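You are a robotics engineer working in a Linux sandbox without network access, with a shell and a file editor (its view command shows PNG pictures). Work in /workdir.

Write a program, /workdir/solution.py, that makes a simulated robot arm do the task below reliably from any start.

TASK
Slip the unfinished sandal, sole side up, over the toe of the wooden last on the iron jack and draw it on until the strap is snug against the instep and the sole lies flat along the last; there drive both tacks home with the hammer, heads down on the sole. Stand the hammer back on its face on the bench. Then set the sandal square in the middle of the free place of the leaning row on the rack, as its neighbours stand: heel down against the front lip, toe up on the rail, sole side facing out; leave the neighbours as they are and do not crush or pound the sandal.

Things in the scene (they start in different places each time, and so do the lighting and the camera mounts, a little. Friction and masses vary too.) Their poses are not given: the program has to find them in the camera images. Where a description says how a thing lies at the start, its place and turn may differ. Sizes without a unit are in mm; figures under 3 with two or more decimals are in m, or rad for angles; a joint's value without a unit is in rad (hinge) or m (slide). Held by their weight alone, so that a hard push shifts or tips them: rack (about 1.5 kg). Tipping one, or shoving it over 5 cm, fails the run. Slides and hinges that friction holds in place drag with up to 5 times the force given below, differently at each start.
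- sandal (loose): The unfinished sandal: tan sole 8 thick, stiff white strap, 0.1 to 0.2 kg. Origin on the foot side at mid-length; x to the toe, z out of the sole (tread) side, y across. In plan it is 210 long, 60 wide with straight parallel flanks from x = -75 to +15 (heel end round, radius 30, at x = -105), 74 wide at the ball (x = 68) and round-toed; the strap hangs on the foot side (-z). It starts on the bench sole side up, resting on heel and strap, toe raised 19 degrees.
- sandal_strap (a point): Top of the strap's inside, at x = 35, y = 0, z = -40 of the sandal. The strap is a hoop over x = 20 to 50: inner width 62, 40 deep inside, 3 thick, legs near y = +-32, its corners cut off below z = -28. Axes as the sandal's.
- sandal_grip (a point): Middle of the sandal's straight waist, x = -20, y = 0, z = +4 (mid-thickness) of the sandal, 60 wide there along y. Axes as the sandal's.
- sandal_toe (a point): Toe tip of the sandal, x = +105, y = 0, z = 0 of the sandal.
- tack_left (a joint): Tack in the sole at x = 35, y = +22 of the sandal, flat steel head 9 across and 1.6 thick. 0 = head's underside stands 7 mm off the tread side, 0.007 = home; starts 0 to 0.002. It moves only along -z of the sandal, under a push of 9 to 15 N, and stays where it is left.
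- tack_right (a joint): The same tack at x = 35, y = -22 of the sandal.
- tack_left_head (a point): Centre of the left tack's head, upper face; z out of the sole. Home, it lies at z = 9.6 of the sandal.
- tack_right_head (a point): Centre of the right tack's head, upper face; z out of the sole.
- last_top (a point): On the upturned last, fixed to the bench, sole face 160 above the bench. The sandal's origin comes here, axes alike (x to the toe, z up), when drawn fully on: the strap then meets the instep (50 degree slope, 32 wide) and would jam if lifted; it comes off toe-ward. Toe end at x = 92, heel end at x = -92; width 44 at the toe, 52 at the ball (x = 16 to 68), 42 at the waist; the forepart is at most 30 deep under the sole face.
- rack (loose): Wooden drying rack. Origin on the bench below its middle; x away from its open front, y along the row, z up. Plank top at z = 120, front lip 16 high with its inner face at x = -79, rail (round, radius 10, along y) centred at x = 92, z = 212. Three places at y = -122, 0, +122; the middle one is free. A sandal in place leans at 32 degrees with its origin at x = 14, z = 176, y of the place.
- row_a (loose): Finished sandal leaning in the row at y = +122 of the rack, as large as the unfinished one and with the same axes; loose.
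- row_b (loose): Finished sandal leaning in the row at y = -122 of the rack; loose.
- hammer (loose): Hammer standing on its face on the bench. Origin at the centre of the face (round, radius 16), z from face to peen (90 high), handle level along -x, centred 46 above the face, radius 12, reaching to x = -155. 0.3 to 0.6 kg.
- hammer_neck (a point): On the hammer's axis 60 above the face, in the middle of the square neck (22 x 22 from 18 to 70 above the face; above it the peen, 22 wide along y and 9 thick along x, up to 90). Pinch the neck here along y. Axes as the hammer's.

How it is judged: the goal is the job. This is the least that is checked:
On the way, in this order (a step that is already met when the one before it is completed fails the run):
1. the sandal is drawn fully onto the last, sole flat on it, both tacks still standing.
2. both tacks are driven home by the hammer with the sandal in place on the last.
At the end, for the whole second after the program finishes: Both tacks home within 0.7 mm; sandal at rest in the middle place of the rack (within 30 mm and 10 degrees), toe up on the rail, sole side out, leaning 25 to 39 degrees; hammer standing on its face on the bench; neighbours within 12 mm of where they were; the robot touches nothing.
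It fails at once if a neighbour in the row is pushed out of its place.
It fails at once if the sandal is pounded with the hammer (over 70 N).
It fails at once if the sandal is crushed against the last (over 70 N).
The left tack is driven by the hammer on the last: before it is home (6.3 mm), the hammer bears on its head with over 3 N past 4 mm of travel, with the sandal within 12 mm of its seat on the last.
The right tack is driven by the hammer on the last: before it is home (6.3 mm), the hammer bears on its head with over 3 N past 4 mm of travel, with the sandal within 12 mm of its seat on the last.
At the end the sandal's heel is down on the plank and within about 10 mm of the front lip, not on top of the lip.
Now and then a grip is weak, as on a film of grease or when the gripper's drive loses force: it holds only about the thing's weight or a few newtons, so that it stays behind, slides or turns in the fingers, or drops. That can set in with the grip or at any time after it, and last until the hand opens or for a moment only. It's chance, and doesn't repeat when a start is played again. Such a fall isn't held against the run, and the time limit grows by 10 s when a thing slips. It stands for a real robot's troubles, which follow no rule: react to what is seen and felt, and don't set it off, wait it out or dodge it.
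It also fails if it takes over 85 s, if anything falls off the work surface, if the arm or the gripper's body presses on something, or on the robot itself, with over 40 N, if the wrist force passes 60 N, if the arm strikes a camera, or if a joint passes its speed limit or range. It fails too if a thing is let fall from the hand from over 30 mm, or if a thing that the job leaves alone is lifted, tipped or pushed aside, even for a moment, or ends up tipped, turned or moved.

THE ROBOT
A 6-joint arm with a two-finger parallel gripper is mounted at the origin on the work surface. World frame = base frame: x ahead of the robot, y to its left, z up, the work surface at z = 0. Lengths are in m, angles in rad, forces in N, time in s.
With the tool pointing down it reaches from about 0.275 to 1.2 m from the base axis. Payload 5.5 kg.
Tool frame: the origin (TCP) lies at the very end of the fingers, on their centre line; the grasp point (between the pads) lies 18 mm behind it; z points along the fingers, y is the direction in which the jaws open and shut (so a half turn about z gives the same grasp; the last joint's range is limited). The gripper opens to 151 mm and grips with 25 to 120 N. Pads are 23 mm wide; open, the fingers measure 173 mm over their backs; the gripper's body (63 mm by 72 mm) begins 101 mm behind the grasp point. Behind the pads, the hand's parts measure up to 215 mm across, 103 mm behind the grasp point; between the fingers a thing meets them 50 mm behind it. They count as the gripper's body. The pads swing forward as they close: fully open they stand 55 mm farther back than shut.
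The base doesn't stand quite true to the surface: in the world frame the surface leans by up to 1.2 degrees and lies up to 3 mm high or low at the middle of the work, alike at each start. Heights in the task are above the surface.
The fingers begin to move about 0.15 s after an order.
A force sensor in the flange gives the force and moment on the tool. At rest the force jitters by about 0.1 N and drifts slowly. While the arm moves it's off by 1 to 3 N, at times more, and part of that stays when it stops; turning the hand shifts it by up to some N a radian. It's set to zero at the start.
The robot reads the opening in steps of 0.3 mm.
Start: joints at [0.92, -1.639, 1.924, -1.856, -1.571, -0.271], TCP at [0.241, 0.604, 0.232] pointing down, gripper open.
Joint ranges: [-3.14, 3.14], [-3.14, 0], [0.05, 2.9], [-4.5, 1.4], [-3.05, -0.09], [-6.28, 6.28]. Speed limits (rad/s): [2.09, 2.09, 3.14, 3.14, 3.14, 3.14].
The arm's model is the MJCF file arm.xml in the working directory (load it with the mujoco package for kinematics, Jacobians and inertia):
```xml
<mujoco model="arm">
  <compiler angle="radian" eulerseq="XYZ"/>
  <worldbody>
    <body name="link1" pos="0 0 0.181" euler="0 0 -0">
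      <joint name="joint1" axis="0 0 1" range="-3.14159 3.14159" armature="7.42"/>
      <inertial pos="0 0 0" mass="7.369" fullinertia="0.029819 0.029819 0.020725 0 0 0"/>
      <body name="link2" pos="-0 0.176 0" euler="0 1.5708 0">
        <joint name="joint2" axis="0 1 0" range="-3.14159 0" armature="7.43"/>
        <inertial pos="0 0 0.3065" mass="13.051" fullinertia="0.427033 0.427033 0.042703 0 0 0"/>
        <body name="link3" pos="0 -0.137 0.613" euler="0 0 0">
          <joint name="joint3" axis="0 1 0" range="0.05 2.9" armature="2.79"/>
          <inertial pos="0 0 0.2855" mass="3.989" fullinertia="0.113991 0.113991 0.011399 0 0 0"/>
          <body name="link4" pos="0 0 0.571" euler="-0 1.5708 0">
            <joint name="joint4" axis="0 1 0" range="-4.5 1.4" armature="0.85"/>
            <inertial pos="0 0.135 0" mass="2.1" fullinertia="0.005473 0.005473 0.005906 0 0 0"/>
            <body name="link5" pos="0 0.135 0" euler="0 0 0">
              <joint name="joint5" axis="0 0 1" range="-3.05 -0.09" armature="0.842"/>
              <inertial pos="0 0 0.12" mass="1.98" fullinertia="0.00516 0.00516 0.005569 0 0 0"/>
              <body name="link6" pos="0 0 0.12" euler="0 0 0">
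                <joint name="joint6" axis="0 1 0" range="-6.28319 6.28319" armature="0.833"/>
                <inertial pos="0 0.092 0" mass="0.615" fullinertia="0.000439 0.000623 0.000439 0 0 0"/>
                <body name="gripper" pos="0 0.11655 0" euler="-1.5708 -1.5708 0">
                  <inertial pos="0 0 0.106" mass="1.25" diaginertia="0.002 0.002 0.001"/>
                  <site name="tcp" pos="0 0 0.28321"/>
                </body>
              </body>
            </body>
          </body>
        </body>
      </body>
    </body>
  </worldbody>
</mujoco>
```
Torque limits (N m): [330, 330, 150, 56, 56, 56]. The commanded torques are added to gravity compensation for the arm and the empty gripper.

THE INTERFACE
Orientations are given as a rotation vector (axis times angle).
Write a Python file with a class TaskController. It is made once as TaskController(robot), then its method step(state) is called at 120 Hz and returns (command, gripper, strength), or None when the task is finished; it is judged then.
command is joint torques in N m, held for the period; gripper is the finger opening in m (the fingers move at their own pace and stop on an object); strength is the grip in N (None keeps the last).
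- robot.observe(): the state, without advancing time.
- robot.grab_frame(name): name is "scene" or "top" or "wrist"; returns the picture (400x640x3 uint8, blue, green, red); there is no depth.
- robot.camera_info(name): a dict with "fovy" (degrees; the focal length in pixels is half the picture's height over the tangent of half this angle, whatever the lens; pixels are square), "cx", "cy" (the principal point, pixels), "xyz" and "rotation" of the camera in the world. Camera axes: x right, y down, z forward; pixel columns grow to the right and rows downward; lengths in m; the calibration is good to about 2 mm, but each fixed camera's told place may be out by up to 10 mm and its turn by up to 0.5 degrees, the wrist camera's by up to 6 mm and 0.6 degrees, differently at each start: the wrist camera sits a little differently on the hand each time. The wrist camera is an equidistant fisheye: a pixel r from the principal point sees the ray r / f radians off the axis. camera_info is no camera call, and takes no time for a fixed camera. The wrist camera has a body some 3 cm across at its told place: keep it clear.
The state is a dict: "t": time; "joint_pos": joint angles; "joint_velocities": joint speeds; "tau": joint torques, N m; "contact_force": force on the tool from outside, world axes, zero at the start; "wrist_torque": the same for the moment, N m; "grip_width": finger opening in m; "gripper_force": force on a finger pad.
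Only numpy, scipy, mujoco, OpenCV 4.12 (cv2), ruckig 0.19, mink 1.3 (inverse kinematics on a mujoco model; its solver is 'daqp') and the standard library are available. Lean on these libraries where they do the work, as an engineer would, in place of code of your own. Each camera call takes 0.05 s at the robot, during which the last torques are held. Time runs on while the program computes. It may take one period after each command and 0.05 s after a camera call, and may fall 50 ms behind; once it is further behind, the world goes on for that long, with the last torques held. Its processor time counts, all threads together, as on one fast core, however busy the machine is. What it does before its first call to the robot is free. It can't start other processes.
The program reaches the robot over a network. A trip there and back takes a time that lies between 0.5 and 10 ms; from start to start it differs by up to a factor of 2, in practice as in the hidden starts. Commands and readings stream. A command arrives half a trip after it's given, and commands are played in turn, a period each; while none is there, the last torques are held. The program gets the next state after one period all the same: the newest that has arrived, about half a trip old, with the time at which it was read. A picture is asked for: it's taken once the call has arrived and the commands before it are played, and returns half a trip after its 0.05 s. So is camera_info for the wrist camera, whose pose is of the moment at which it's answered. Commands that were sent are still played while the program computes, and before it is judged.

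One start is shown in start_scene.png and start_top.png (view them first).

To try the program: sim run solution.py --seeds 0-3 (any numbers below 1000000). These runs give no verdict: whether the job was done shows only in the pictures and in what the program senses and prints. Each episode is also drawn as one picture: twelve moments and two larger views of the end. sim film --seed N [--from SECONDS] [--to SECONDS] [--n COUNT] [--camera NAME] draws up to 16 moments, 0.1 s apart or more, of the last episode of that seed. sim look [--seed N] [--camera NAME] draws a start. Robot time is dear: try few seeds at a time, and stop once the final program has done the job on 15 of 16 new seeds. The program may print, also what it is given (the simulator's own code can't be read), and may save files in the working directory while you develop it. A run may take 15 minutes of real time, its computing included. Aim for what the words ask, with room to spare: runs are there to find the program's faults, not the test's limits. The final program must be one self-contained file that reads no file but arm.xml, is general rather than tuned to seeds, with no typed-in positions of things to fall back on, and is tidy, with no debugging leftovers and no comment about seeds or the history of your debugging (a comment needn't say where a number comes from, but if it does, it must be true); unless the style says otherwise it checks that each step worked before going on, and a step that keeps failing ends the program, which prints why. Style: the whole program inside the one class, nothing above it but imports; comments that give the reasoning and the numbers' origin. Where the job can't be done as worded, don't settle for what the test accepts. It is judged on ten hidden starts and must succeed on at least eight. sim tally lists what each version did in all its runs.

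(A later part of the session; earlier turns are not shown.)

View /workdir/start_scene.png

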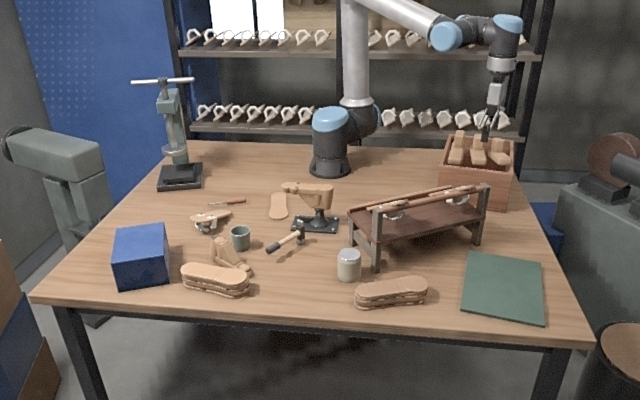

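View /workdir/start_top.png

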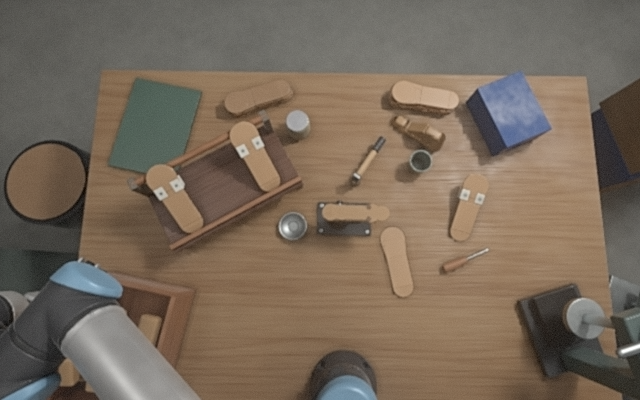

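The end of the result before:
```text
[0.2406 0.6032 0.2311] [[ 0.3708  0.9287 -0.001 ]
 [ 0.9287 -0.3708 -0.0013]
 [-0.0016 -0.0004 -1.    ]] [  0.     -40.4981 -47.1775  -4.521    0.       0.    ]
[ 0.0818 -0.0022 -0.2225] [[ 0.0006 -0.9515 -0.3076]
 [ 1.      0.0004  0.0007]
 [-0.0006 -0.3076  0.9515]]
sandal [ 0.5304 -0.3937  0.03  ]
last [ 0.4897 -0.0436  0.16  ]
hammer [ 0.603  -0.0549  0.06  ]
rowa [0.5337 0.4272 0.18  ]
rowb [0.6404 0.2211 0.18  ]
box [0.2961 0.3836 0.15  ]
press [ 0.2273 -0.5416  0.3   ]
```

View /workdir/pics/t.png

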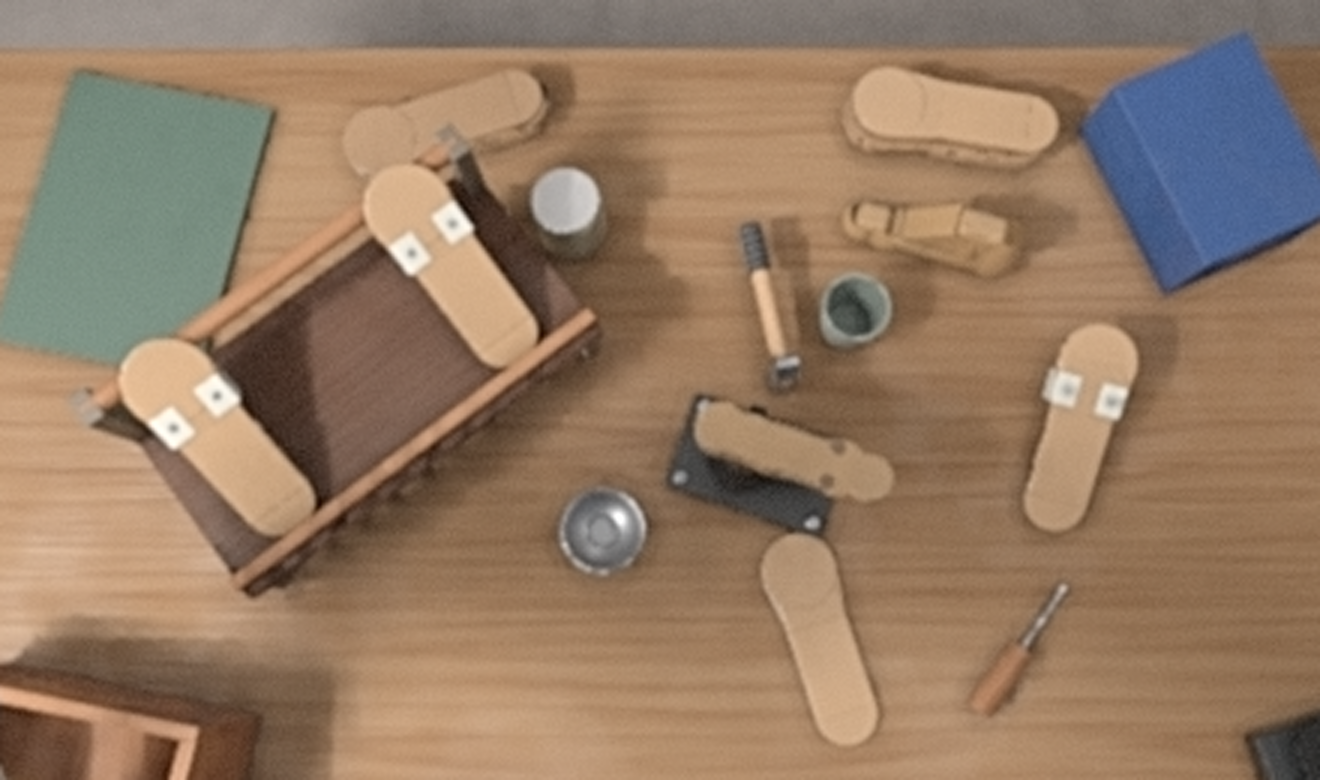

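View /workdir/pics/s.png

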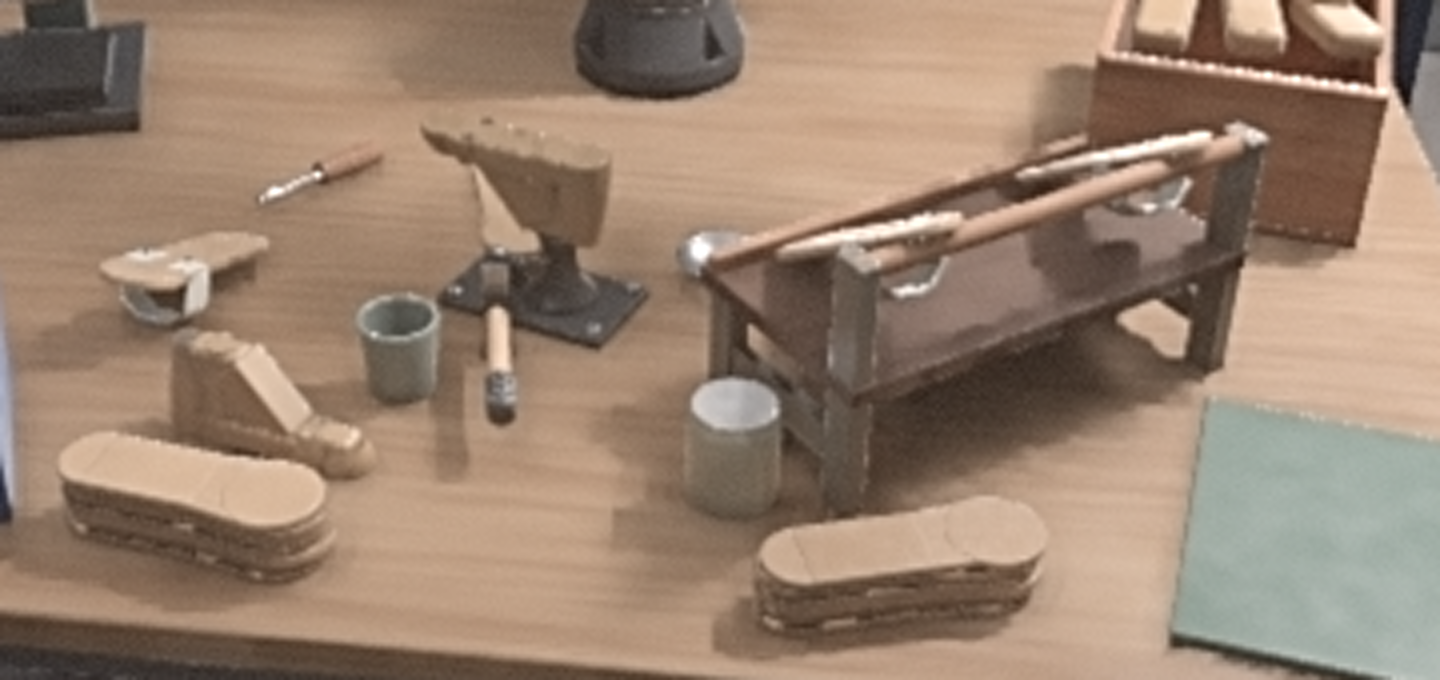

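```bash
cd /workdir; cat > dev/p1.py <<'E'
import numpy as np, mujoco, cv2, pickle, time
from scipy.spatial.transform import Rotation as Ro
class TaskController:
    DT=1/120
    def __init__(s, robot):
        s.m=mujoco.MjModel.from_xml_path('arm.xml'); s.d=mujoco.MjData(s.m); s.k=mujoco.MjData(s.m)
        s.r=robot; s.st=robot.observe()
        s.q=s.st['joint_pos'].copy(); s.v=np.zeros(6); s.I=np.zeros(6)
        s.p,s.R=s.fk(s.q); s.w=0.151; s.log=[]; s.shots=[]
        s.g=s.main()
    def fk(s,q):
        s.k.qpos[:]=q; mujoco.mj_kinematics(s.m,s.k); mujoco.mj_comPos(s.m,s.k)
        return s.k.site_xpos[0].copy(), s.k.site_xmat[0].reshape(3,3).copy()
    def ik(s,p,R,q,n=2):
        J=np.zeros((6,6))
        for _ in range(n):
            a,B=s.fk(q); mujoco.mj_jacSite(s.m,s.k,J[:3],J[3:],0)
            q=q+np.linalg.solve(J,np.r_[p-a,Ro.from_matrix(R@B.T).as_rotvec()])
        return q
    def step(s,st):
        s.st=st
        try: next(s.g)
        except StopIteration:
            pickle.dump((s.log,s.shots),open('/workdir/data/p1.pkl','wb')); return None
        st=s.st
        q=s.ik(s.p,s.R,s.q); v=(q-s.q)/s.DT; a=(v-s.v)/s.DT
        e=s.q-st['joint_pos']; ev=s.v-st['joint_velocities']
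        s.d.qpos[:]=st['joint_pos']; s.d.qvel[:]=0; mujoco.mj_forward(s.m,s.d); g=s.d.qfrc_bias.copy()
        W=25
        s.I+=e*s.DT*W**3*0.2
        s.d.qvel[:]=v; s.d.qacc[:]=a+W*W*e+1.6*W*ev+s.I; mujoco.mj_inverse(s.m,s.d)
        tau=s.d.qfrc_inverse-g
        s.log.append(np.r_[st['t'],s.q,st['joint_pos'],st['joint_velocities'],tau,st['contact_force'],st['wrist_torque'],s.p-s.fk(st['joint_pos'])[0],st['tau']-g,a])
        s.q,s.v=q,v
        return tau,s.w,40
    def move(s,p,R,T):
        p0,R0=s.p,s.R; rv=Ro.from_matrix(R@R0.T).as_rotvec(); n=int(T/s.DT)
        for i in range(1,n+1):
            u=i/n; u=u**3*(10-15*u+6*u*u)
            s.p=p0+u*(p-p0); s.R=Ro.from_rotvec(u*rv).as_matrix()@R0; yield
    def wait(s,T):
        for _ in range(int(T/s.DT)): yield
    def shot(s,n,cam='wrist'):
        yield from s.wait(.25)
        im=s.r.grab_frame(cam); i=s.r.camera_info(cam); s.st=s.r.observe()
        s.shots.append((n,cam,im,i,s.fk(s.st['joint_pos']),s.st['grip_width']))
    def view(s,n,t,yaw,tilt=0,dist=.25,side=0):
        R=Ro.from_euler('ZYX',np.radians([yaw,tilt,180+side])).as_matrix()
        p=np.array(t)-R@(np.array([.082,0,-.2225])+dist*np.array([-.05,0,1]))
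        T=max(.8,np.linalg.norm(p-s.p)/.3,Ro.from_matrix(R@s.R.T).magnitude()/1.1)
        yield from s.move(p,R,T); yield from s.shot(n)
    def main(s):
        yield from s.shot('top','top'); yield from s.shot('scene','scene'); yield from s.shot('start')
        yield from s.move(s.p+[0,0,.1],s.R,.7)
        yield from s.view('rack',[.59,.32,.18],30,0,.33)
        yield from s.view('rack',[.59,.32,.18],30,-25,.3)
        yield from s.view('last',[.47,-.04,.16],-20,0,.26)
        yield from s.view('hammer',[.63,-.07,.06],0,0,.33)
        yield from s.view('last',[.47,-.04,.16],-110,0,.24)
        yield from s.view('last',[.47,-.04,.16],-110,30,.26)
        yield from s.view('last',[.47,-.04,.16],-110,0,.28,35)
        yield from s.view('sandal',[.53,-.39,.04],-100,0,.3)
        yield from s.view('sandal',[.53,-.39,.04],-10,-19,.25)
        s.w=.06; yield from s.wait(1); yield from s.shot('w60')
E
sim run dev/p1.py --seeds 0; cat > dev/a1.py <<'E'
import numpy as np, pickle, cv2
from scipy.spatial.transform import Rotation as Ro
np.set_printoptions(precision=4,suppress=True,linewidth=200)
L,S=pickle.load(open('data/p1.pkl','rb')); L=np.array(L)
for n,c,im,i,(p,R),w in S[2:]:
    print(n,R.T@(i['xyz']-p), Ro.from_matrix(R.T@Ro.from_rotvec(i['rotation']).as_matrix()).as_rotvec(),w)
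ims=[x[2] for x in S[3:]]
cv2.imwrite('pics/t.png',np.vstack([np.hstack(ims[i:i+2]) for i in (0,2,4)]))
cv2.imwrite('pics/s.png',np.vstack([np.hstack(ims[i:i+2]) for i in (6,8)]))
for r in L[::12][:110]: print('%.3f'%r[0],np.round(r[31:34]*1e3,2),np.round(r[25:28],1),np.round(r[13:19],2),np.round(r[19:25],1))
print(np.unique(np.round(np.diff(L[:,0]),4),return_counts=True))
E
python3 dev/a1.py
```

View /workdir/pics/t.png

View /workdir/pics/s.png

```text
seed 0: ran (17.07 s)
  peaks (forces smoothed over 0.04 s; joint_speed as a share of its limit): {'wrist_N': 3.76, 'joint_speed': 0.8}
seed 0 drawn, picture: /workdir/pics/film_2_0.png
1 run
start [ 0.0818 -0.0022 -0.2226] [-0.2459 -0.2448  1.5564] 0.150876
rack [ 0.0818 -0.0023 -0.2225] [-0.2459 -0.2449  1.5563] 0.150876
rack [ 0.0818 -0.0022 -0.2226] [-0.2459 -0.2448  1.5564] 0.150876
last [ 0.0818 -0.0022 -0.2225] [-0.2459 -0.2449  1.5564] 0.150876
hammer [ 0.0818 -0.0022 -0.2226] [-0.2459 -0.2448  1.5564] 0.150876
last [ 0.0818 -0.0022 -0.2225] [-0.2459 -0.2447  1.5564] 0.150876
last [ 0.0818 -0.0022 -0.2226] [-0.2459 -0.2448  1.5564] 0.150876
last [ 0.0818 -0.0022 -0.2226] [-0.2458 -0.2448  1.5564] 0.150876
sandal [ 0.0818 -0.0022 -0.2226] [-0.2458 -0.2448  1.5564] 0.150876
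sandal [ 0.0818 -0.0022 -0.2226] [-0.2459 -0.2448  1.5564] 0.150876
w60 [ 0.0818 -0.0022 -0.2225] [-0.2459 -0.2448  1.5564] 0.059994
0.000 [0. 0. 0.] [0. 0. 0.] [ 0. -0. -0. -0. -0. -0.] [-0.6  0.7  0.8  0.1  0.1  0. ]
0.100 [-0.01 -0.02 -0.01] [ 0.1 -0.1  0.1] [ 0. -0. -0. -0. -0. -0.] [-0.4  1.   0.4  0.2  0.   0. ]
0.200 [ 0.03 -0.02 -0.02] [-0.6  0.1  0.1] [-0.   -0.01 -0.   -0.    0.    0.  ] [ 0.2  3.1  0.9  0.2 -0.  -0. ]
0.350 [-0.2   0.04 -0.06] [-0.3 -0.3  0.3] [ 0. -0. -0. -0.  0. -0.] [0.6 0.6 1.  0.1 0.  0.1]
0.450 [ 0.07 -0.    0.01] [-0.4 -0.6  0.3] [ 0. -0. -0. -0.  0. -0.] [-0.2  1.1  0.2  0.1 -0.1  0.1]
0.608 [0.08 0.13 0.13] [-0.2 -0.5  0.2] [ 0.   -0.    0.    0.01 -0.    0.  ] [-0.1  0.6 -1.4 -0.4  0.1 -0.1]
0.708 [0.04 0.01 0.01] [-0.4 -0.5 -0. ] [ 0. -0. -0. -0.  0.  0.] [-0.4  1.6 -0.1  0.  -0.  -0. ]
0.808 [ 0.02 -0.03 -0.01] [ 0.  -0.7 -0.5] [-0.  0.  0.  0.  0.  0.] [-0.1 -0.1 -0.3 -0.1 -0.  -0. ]
0.958 [-0.    0.06  0.45] [ 0.  -0.3 -1.6] [ 0.   -0.01 -0.03  0.03  0.    0.  ] [ 0.2 -6.7 -5.8  0.8 -0.1  0.1]
1.058 [-0.   -0.04  1.25] [-0.5  0.7 -2.9] [ 0.   -0.06 -0.17  0.22 -0.    0.  ] [ -1.  -10.9 -10.7   1.4   0.   -0.1]
1.158 [-0.   -0.11  1.94] [-0.4  0.2 -1.7] [-0.   -0.09 -0.32  0.42 -0.   -0.  ] [ 0.4 -5.9 -7.6  0.9  0.1  0. ]
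1.258 [-0.05 -0.06  2.07] [-0.3  0.2 -0.5] [ 0.   -0.09 -0.4   0.49 -0.    0.  ] [-1.2  2.3 -1.6  0.1 -0.  -0. ]
1.358 [-0.01 -0.01  1.53] [-0.7  2.  -0.2] [ 0.   -0.05 -0.35  0.41 -0.   -0.  ] [-0.9  6.5  7.  -0.7 -0.   0. ]
1.458 [-0.02  0.01  0.67] [ 0.3 -0.2  0.8] [-0.   -0.02 -0.19  0.22  0.    0.  ] [ 0.5  7.9 10.9 -1.1 -0.  -0.1]
1.558 [ 0.    0.01 -0.02] [-0.9  0.2  0.5] [ 0.   -0.   -0.03  0.03  0.    0.  ] [-0.2  4.8  6.2 -0.7 -0.1 -0. ]
1.658 [ 0.12 -0.04  0.13] [-0.5  1.2 -0.9] [-0.01 -0.01  0.01 -0.    0.   -0.  ] [-7.3 -2.9  0.7 -0.  -0.2  0. ]
1.758 [ 0.58 -0.6   0.02] [-1.7  2.4 -1.4] [-0.12 -0.05  0.06 -0.01  0.   -0.  ] [-15.7  -6.1   3.2   0.   -0.4  -0. ]
1.858 [ 1.25 -1.3  -0.13] [-1.   1.4 -0.2] [-0.29 -0.12  0.14 -0.02 -0.   -0.01] [-20.2  -7.6   3.   -0.   -0.3  -0.2]
1.958 [ 1.89 -2.06 -0.29] [-0.4  1.2  0. ] [-0.49 -0.19  0.22 -0.03 -0.   -0.03] [-21.7  -3.8   3.9   0.1  -0.3  -0.2]
2.058 [ 2.49 -2.63 -0.37] [-0.8  1.5 -0.1] [-0.69 -0.23  0.27 -0.04 -0.   -0.05] [-22.3  -0.5   1.3  -0.1  -0.3  -0.3]
2.158 [ 2.92 -3.04 -0.41] [-0.5  1.3 -1.2] [-0.85 -0.22  0.26 -0.05 -0.   -0.08] [-17.8   3.2   0.7  -0.1  -0.2  -0.4]
2.258 [ 3.2  -3.26 -0.44] [1.9 1.  1.2] [-0.96 -0.16  0.22 -0.07  0.   -0.11] [-10.7   7.9  -1.3  -0.2  -0.1  -0.1]
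2.358 [ 3.2  -3.26 -0.39] [ 1.3 -0.2 -0.9] [-0.97 -0.07  0.15 -0.09  0.   -0.11] [-2.1  9.4 -2.3 -0.3 -0.1  0.1]
2.458 [ 2.89 -2.98 -0.38] [ 3.3 -1.8 -1.7] [-0.89  0.03  0.07 -0.1   0.   -0.08] [ 7.8  5.1 -2.3 -0.2  0.2  0.2]
2.558 [ 2.42 -2.55 -0.36] [ 4.6 -2.6  0.3] [-0.74  0.09  0.01 -0.1  -0.   -0.04] [12.4  4.  -1.2  0.1  0.3  0.3]
2.658 [ 1.81 -1.95 -0.25] [ 5.2 -3.3 -0.6] [-0.55  0.11 -0.03 -0.08  0.   -0.01] [16.6 -3.3 -0.7  0.1  0.3  0.2]
2.758 [ 1.11 -1.32 -0.2 ] [ 7.4 -2.3 -1.7] [-0.35  0.09 -0.03 -0.06  0.    0.01] [16.4 -7.   0.3  0.3  0.2 -0. ]
2.858 [ 0.53 -0.66 -0.07] [ 5.4 -4.  -0.5] [-0.18  0.05 -0.02 -0.03 -0.    0.01] [15.9 -7.1  1.1  0.4  0.2 -0. ]
2.958 [ 0.12 -0.15 -0.03] [ 5.6 -3.1  0.3] [-0.05  0.01 -0.01 -0.01 -0.    0.  ] [ 9.7 -3.9  0.3  0.1  0.2 -0. ]
3.058 [ 0.06 -0.1  -0.04] [ 5.2 -2.  -0.7] [ 0. -0.  0.  0. -0.  0.] [-2.   1.5  0.1 -0.  -0.1 -0.1]
3.158 [ 0.04 -0.07 -0.04] [ 5.2 -2.5 -1.1] [ 0.  0.  0. -0. -0.  0.] [-0.8 -0.3 -0.2  0.   0.  -0. ]
3.258 [ 0.06 -0.01  0.01] [ 5.1 -2.2 -0.4] [-0.  0. -0. -0.  0.  0.] [ 1.8 -0.8 -0.  -0.   0.  -0.1]
3.417 [-0.24  0.01 -0.32] [ 5.5 -2.3 -0.1] [-0.01 -0.05  0.08 -0.09  0.02 -0.02] [ -4.  -20.2  10.4  -2.3   0.5  -0.6]
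3.517 [-0.11 -0.21 -0.57] [ 6.7 -0.9  0.8] [-0.1  -0.31  0.44 -0.52  0.13 -0.1 ] [ -8.5 -31.   17.9  -4.1   1.1  -0.9]
3.617 [-0.23 -0.24 -1.05] [ 6.3 -2.8  0.6] [-0.23 -0.57  0.84 -1.    0.28 -0.2 ] [ -9.1 -24.9  16.7  -3.4   1.4  -0.8]
3.717 [-0.27 -0.26 -1.2 ] [ 5.  -2.9  1.7] [-0.34 -0.72  1.08 -1.28  0.41 -0.27] [-9.3 -7.   7.3 -1.6  1.1 -0.5]
3.817 [-0.27 -0.25 -1.06] [ 6.1 -3.3  2.7] [-0.39 -0.68  1.05 -1.24  0.48 -0.28] [-4.1 11.5 -4.9  0.9  0.4  0.1]
3.917 [-0.19 -0.14 -0.66] [ 3.1 -3.   0.8] [-0.34 -0.49  0.78 -0.91  0.41 -0.22] [  6.5  22.6 -15.2   2.8  -0.8   0.7]
4.017 [-0.15 -0.06 -0.3 ] [ 2.5 -2.4  2.4] [-0.18 -0.22  0.37 -0.43  0.21 -0.11] [ 12.8  23.6 -18.6   3.2  -1.6   0.9]
4.117 [-0.12 -0.03 -0.09] [ 4.1 -3.6  2.8] [-0.02 -0.02  0.03 -0.04  0.02 -0.01] [ 7.2 12.  -7.7  1.6 -0.8  0.5]
4.217 [-0.15 -0.01 -0.15] [ 5.3 -2.6  3.9] [ 0.    0.   -0.    0.01 -0.    0.  ] [-1.3 -0.3  0.3 -0.1  0.  -0. ]
4.317 [-0.08 -0.01 -0.13] [ 5.1 -2.7  3.6] [ 0. -0.  0. -0.  0. -0.] [-0.2  0.8 -0.3  0.1 -0.   0. ]
4.467 [-0.2  -0.   -0.23] [ 5.2 -2.7  3.7] [ 0.  0.  0. -0. -0.  0.] [-4.2 -2.   0.8  0.5  0.1  0. ]
4.567 [-0.31 -0.85 -0.06] [ 5.5 -1.   2.8] [-0.1  -0.08  0.    0.17 -0.05  0.1 ] [-15.6 -11.7  -1.3   2.7  -0.9   1.6]
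4.667 [-0.72 -2.29 -0.15] [ 5.3 -1.4  1.9] [-0.32 -0.21 -0.02  0.51 -0.14  0.31] [-24.7 -12.6  -1.1   3.5  -1.4   1.8]
4.767 [-1.14 -3.48 -0.27] [ 3.7 -3.2  3.9] [-0.59 -0.3  -0.05  0.85 -0.23  0.47] [-28.2  -1.8  -2.    3.   -1.1   1.3]
4.867 [-1.37 -4.31 -0.37] [ 6.6 -3.8  2.9] [-0.84 -0.27 -0.11  1.05 -0.3   0.54] [-25.9  11.5  -2.5   1.3  -0.9   0.4]
4.967 [-1.4  -4.47 -0.42] [ 7.2 -5.6  3.2] [-0.99 -0.13 -0.15  1.02 -0.34  0.52] [-13.3  20.   -0.4  -0.5  -0.5  -0.1]
5.067 [-1.23 -3.97 -0.36] [ 7.  -9.2 -1.3] [-0.97  0.04 -0.17  0.8  -0.35  0.45] [ 5.5 15.7  0.9 -1.7  0.1 -0.4]
5.167 [-0.94 -2.9  -0.24] [  6.1 -13.1  -1.2] [-0.77  0.14 -0.15  0.52 -0.3   0.36] [21.   3.1  1.8 -1.9  0.9 -0.7]
5.267 [-0.53 -1.56 -0.09] [  8.1 -13.2  -0.1] [-0.46  0.13 -0.1   0.27 -0.19  0.23] [27.8 -8.8  2.8 -1.6  1.3 -1.1]
5.367 [-0.17 -0.41 -0.01] [  6.8 -11.9   0.3] [-0.16  0.06 -0.04  0.09 -0.07  0.08] [ 23.1 -11.2   3.1  -0.9   1.2  -1. ]
5.467 [ 0.01 -0.01  0.01] [  7.1 -10.8  -0.3] [ 0. -0. -0. -0.  0. -0.] [ 4.  -0.7  0.6 -0.2  0.2 -0.2]
5.567 [-0.05 -0.14  0.01] [  7.2 -10.7  -0.4] [-0. -0. -0.  0. -0. -0.] [-0.4  0.8 -0.1 -0.   0.   0.1]
5.667 [-0.06 -0.06 -0.04] [  7.5 -10.6  -0. ] [ 0. -0. -0. -0. -0.  0.] [-1.   1.   0.4  0.1  0.  -0. ]
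5.825 [-0.01  0.01 -0.3 ] [ 6.2 -9.9 -0.4] [ 0.01  0.02  0.   -0.01  0.   -0.01] [-0.7 15.2 -1.5 -1.   0.  -0.8]
5.925 [ 1.29 -0.43 -0.23] [ 4.8 -9.   1.2] [ 0.05  0.28 -0.09 -0.19  0.   -0.2 ] [ 3.  38.8 -4.6 -2.5  0.1 -2.2]
6.025 [ 2.47 -0.85 -0.32] [ 3.8 -7.8  1.2] [ 0.1   0.62 -0.21 -0.4  -0.   -0.46] [ 0.8 35.8 -6.  -1.9  0.1 -2.2]
6.125 [ 3.08 -1.07 -0.42] [ 5.3 -8.2  0.1] [ 0.12  0.83 -0.34 -0.48 -0.   -0.65] [-2.7 15.7 -4.2 -0.5  0.  -1.5]
6.225 [ 2.91 -1.02 -0.42] [  5.4 -10.   -0.1] [ 0.11  0.83 -0.41 -0.42  0.   -0.7 ] [-1.  -8.5  0.1  0.9 -0.1  0. ]
6.325 [ 2.11 -0.72 -0.32] [ 7.4 -8.7  0.8] [ 0.07  0.63 -0.36 -0.28 -0.   -0.58] [  0.1 -25.3   4.5   1.4   0.    1.5]
6.425 [ 0.95 -0.32 -0.17] [ 8.  -7.7 -1.2] [ 0.04  0.33 -0.21 -0.13 -0.   -0.32] [ -0.4 -31.5   7.4   1.5   0.    2.1]
6.525 [ 0.04 -0.04 -0.09] [ 8.  -8.2 -0.9] [ 0.01  0.07 -0.04 -0.03  0.   -0.07] [  0.8 -21.9   4.9   0.9  -0.1   1.5]
6.625 [ 0.14 -0.07 -0.07] [ 5.8 -6.8 -0.2] [ 0.   -0.    0.    0.    0.    0.01] [-0.5  0.9 -0.5 -0.2  0.  -0.2]
6.725 [ 0.15 -0.05 -0.01] [ 6.6 -6.5 -0.5] [ 0.  0. -0. -0.  0. -0.] [-1.  -0.1 -0.3 -0.  -0.1 -0. ]
6.825 [ 0.05  0.01 -0.03] [ 6.4 -6.7 -0.3] [ 0.  0. -0.  0. -0. -0.] [-0.8 -0.1  0.4 -0.   0.1  0.1]
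6.975 [-0.03  0.   -0.06] [ 6.2 -6.5  0. ] [ 0.   -0.    0.   -0.   -0.    0.06] [ 0.5 -1.8  0.6  0.1  0.1  1.5]
7.075 [-0.1   0.18  0.05] [ 6.7 -7.2  0.3] [ 0.02 -0.02  0.02  0.    0.    0.31] [ 1.9 -5.5  0.8  0.2  0.   2.6]
7.175 [-0.22  0.32  0.05] [ 7.2 -7.4 -0. ] [ 0.04 -0.05  0.03  0.02  0.    0.64] [ 2.1 -2.7  0.9  0.1 -0.   3.4]
7.275 [-0.33  0.45  0.07] [ 7.9 -9.4 -1.1] [ 0.05 -0.08  0.05  0.03  0.    1.02] [ 3.1 -3.3  1.1  0.3  0.   3.8]
7.375 [-0.4   0.56  0.06] [ 8.2 -9.7 -0. ] [ 0.08 -0.11  0.07  0.04 -0.    1.4 ] [ 2.8 -3.5  1.   0.1  0.1  3.7]
7.475 [-0.51  0.71  0.09] [  7.3 -10.7  -0.2] [ 0.1  -0.14  0.09  0.05  0.    1.73] [ 1.5 -2.1  0.7  0.1 -0.   3.4]
7.575 [-0.59  0.81  0.07] [  7.7 -12.2  -1.9] [ 0.11 -0.15  0.1   0.06 -0.    1.99] [ 3.2 -2.6  0.   0.2  0.1  2.8]
7.675 [-0.63  0.85  0.07] [  4.2 -14.   -0.8] [ 0.13 -0.16  0.1   0.07  0.    2.14] [ 1.7 -1.1  0.3  0.1 -0.   2. ]
7.775 [-0.62  0.83  0.1 ] [  4.2 -14.4  -0.2] [ 0.14 -0.17  0.1   0.07 -0.    2.19] [ 0.8 -0.2  0.1  0.1  0.   1.2]
7.875 [-0.59  0.78  0.07] [  3.2 -15.5   0.7] [ 0.14 -0.16  0.09  0.07  0.    2.13] [ 0.   0.8 -0.2 -0.  -0.1  0.1]
7.975 [-0.54  0.73  0.05] [  0.9 -17.6  -0.5] [ 0.13 -0.14  0.08  0.06 -0.    1.95] [-1.2  3.1 -0.5  0.   0.  -0.9]
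8.075 [-0.48  0.65  0.07] [  0.3 -16.1  -0.9] [ 0.11 -0.12  0.06  0.05  0.    1.68] [-0.9  3.2  0.5  0.1 -0.1 -1.7]
8.175 [-0.29  0.48  0.12] [ -2.3 -17.3  -0.1] [ 0.09 -0.1   0.05  0.04 -0.    1.33] [-2.1  4.3 -0.8  0.  -0.  -2.4]
8.275 [-0.24  0.32  0.04] [ -2.2 -17.6  -0. ] [ 0.06 -0.07  0.04  0.03 -0.    0.94] [-1.7  4.2 -1.1 -0.2  0.  -2.6]
8.375 [-0.17  0.22 -0.02] [ -3.5 -18.4  -0.5] [ 0.04 -0.04  0.02  0.02  0.    0.57] [-3.2  2.7 -0.8 -0.1 -0.1 -2.8]
8.475 [-0.05  0.1   0.03] [ -2.9 -18.2  -0.2] [ 0.02 -0.02  0.01  0.01 -0.    0.24] [-1.3  1.8 -1.  -0.2  0.  -2.1]
8.575 [ 0.01 -0.02  0.03] [ -3.  -17.8  -0.4] [-0.   -0.    0.    0.   -0.    0.03] [ 0.1  1.7 -0.4 -0.1 -0.  -0.9]
8.675 [-0.02 -0.03 -0.01] [ -3.2 -17.8  -0.7] [-0. -0. -0. -0.  0.  0.] [ 0.2  1.   0.4  0.  -0.  -0. ]
8.775 [-0.02  0.04 -0.02] [ -2.6 -17.8  -0.6] [ 0. -0.  0. -0.  0.  0.] [-0.1  1.1  0.   0.  -0.   0. ]
8.875 [-0.03 -0.   -0.  ] [ -3.  -17.7  -0.5] [ 0. -0.  0.  0. -0.  0.] [-0.3  0.1 -0.9 -0.2  0.  -0. ]
9.033 [-0.13 -0.1   0.17] [ -2.9 -17.2  -0.4] [-0.18 -0.08  0.02  0.06  0.19 -0.19] [-37.1 -14.9  -0.4   0.8   3.1  -3.3]
9.133 [-0.03 -0.34  0.69] [ -2.4 -15.2  -1.1] [-0.65 -0.25  0.06  0.23  0.65 -0.65] [-45.8 -12.6  -0.3   2.    3.9  -4.4]
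9.233 [-0.2  -0.46  0.84] [ -3.  -15.4  -2.6] [-1.08 -0.32  0.06  0.51  1.04 -1.09] [-33.1   2.4  -0.6   3.1   2.5  -3.7]
9.333 [-0.31 -0.47  0.88] [ -2.3 -17.2  -3.3] [-1.24 -0.23  0.01  0.8   1.14 -1.34] [-4.7 16.  -0.9  2.4 -0.2 -1.4]
9.433 [-0.33 -0.36  0.66] [ -3.8 -17.   -2.3] [-1.06 -0.06 -0.04  0.89  0.9  -1.26] [24.  13.   1.  -0.1 -2.2  1.6]
9.533 [-0.2  -0.18  0.4 ] [ -2.9 -18.5  -4.7] [-0.65  0.04 -0.05  0.65  0.52 -0.85] [38.6 -2.5  1.2 -2.6 -2.7  3.9]
9.633 [-0.01 -0.13  0.11] [ -3.  -18.1  -5. ] [-0.23  0.03 -0.02  0.24  0.17 -0.31] [ 32.7 -10.3   0.8  -3.   -1.9   3.9]
9.733 [ 0.06 -0.08  0.  ] [ -2.9 -17.2  -5.2] [ 0.01 -0.   -0.   -0.01 -0.01  0.01] [ 3.1 -1.5  0.7 -0.2 -0.2  0.3]
9.833 [-0.02 -0.02 -0.02] [ -2.7 -17.   -4.6] [-0.  0.  0. -0.  0.  0.] [ 0.  -0.1 -0.1  0.  -0.  -0.1]
9.933 [-0.01 -0.03  0.02] [ -3.1 -16.8  -4.6] [-0.01  0.    0.    0.    0.   -0.  ] [ 1.4 -0.8 -0.1 -0.1  0.   0. ]
10.083 [-0.03  0.1   0.05] [ -2.1 -17.4  -5.1] [ 0.01 -0.05  0.04 -0.05 -0.01  0.03] [  9.2 -34.5   5.7  -2.4  -0.2   1.3]
10.183 [-0.16  0.28 -0.15] [ -0.9 -19.   -5.2] [ 0.12 -0.52  0.32 -0.53 -0.09  0.3 ] [ 23.2 -71.5  15.4  -5.2  -1.    3.3]
10.283 [-0.3   0.51 -0.39] [ -1.4 -20.5  -3.6] [ 0.35 -1.08  0.69 -1.18 -0.27  0.71] [ 35.  -55.   17.   -5.4  -2.3   4. ]
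10.383 [-0.41  0.65 -0.61] [ -2.2 -19.2  -2.2] [ 0.76 -1.32  0.93 -1.73 -0.64  1.16] [53.3 -1.7 11.3 -4.3 -4.6  4.3]
10.483 [-0.42  0.57 -0.68] [ -3.  -17.2   0.5] [ 1.37 -0.95  0.91 -2.05 -1.21  1.51] [55.5 66.5 -1.  -1.7 -6.   2.1]
10.583 [-0.31  0.32 -0.58] [ -4.5 -15.6   0.6] [ 1.67 -0.2   0.66 -1.85 -1.59  1.39] [-15.   72.7 -13.    4.   -0.8  -3.1]
10.683 [-0.18  0.07 -0.27] [ -3.7 -15.    0.4] [ 1.08  0.17  0.31 -1.03 -1.09  0.75] [-83.   11.  -15.8   7.2   6.5  -5.7]
10.783 [-0.1   0.08 -0.01] [ -4.7 -16.5   0.3] [ 0.19  0.05  0.05 -0.17 -0.2   0.13] [-57.1 -10.2  -9.8   4.5   5.1  -3.5]
10.883 [-0.12  0.17 -0.08] [ -3.3 -17.9   1.8] [-0.01 -0.01 -0.    0.01  0.02 -0.01] [ 2.5  0.8  0.5 -0.2 -0.2  0.2]
10.983 [-0.05  0.07  0.01] [ -3.2 -17.7   1. ] [ 0.  0.  0. -0. -0.  0.] [ 0.4 -0.7  0.3  0.   0.1  0. ]
11.083 [-0.02  0.07 -0.01] [ -3.2 -18.3   0.8] [ 0. -0. -0. -0. -0.  0.] [ 0.2  0.7  0.6  0.1 -0.   0. ]
11.242 [ 0.15 -0.49 -0.01] [ -4.6 -16.2   0.3] [-0.18 -0.   -0.02  0.07  0.11 -0.16] [-37.6   5.   -2.6   1.4   1.7  -3. ]
11.342 [ 0.29 -1.42 -0.49] [ -5.4 -13.9   0.6] [-0.64  0.05 -0.09  0.26  0.39 -0.59] [-51.7  15.8  -4.    2.1   2.2  -4.5]
11.442 [ 0.55 -2.48 -0.74] [ -4.9 -15.9  -0.5] [-1.07  0.25 -0.2   0.43  0.58 -1.04] [-32.9  39.3  -6.8   1.3   0.3  -3.5]
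(array([0.0083, 0.0084, 0.0583, 0.0584, 0.0666, 0.0667]), array([1197,  598,    4,    2,    2,    4]))
```

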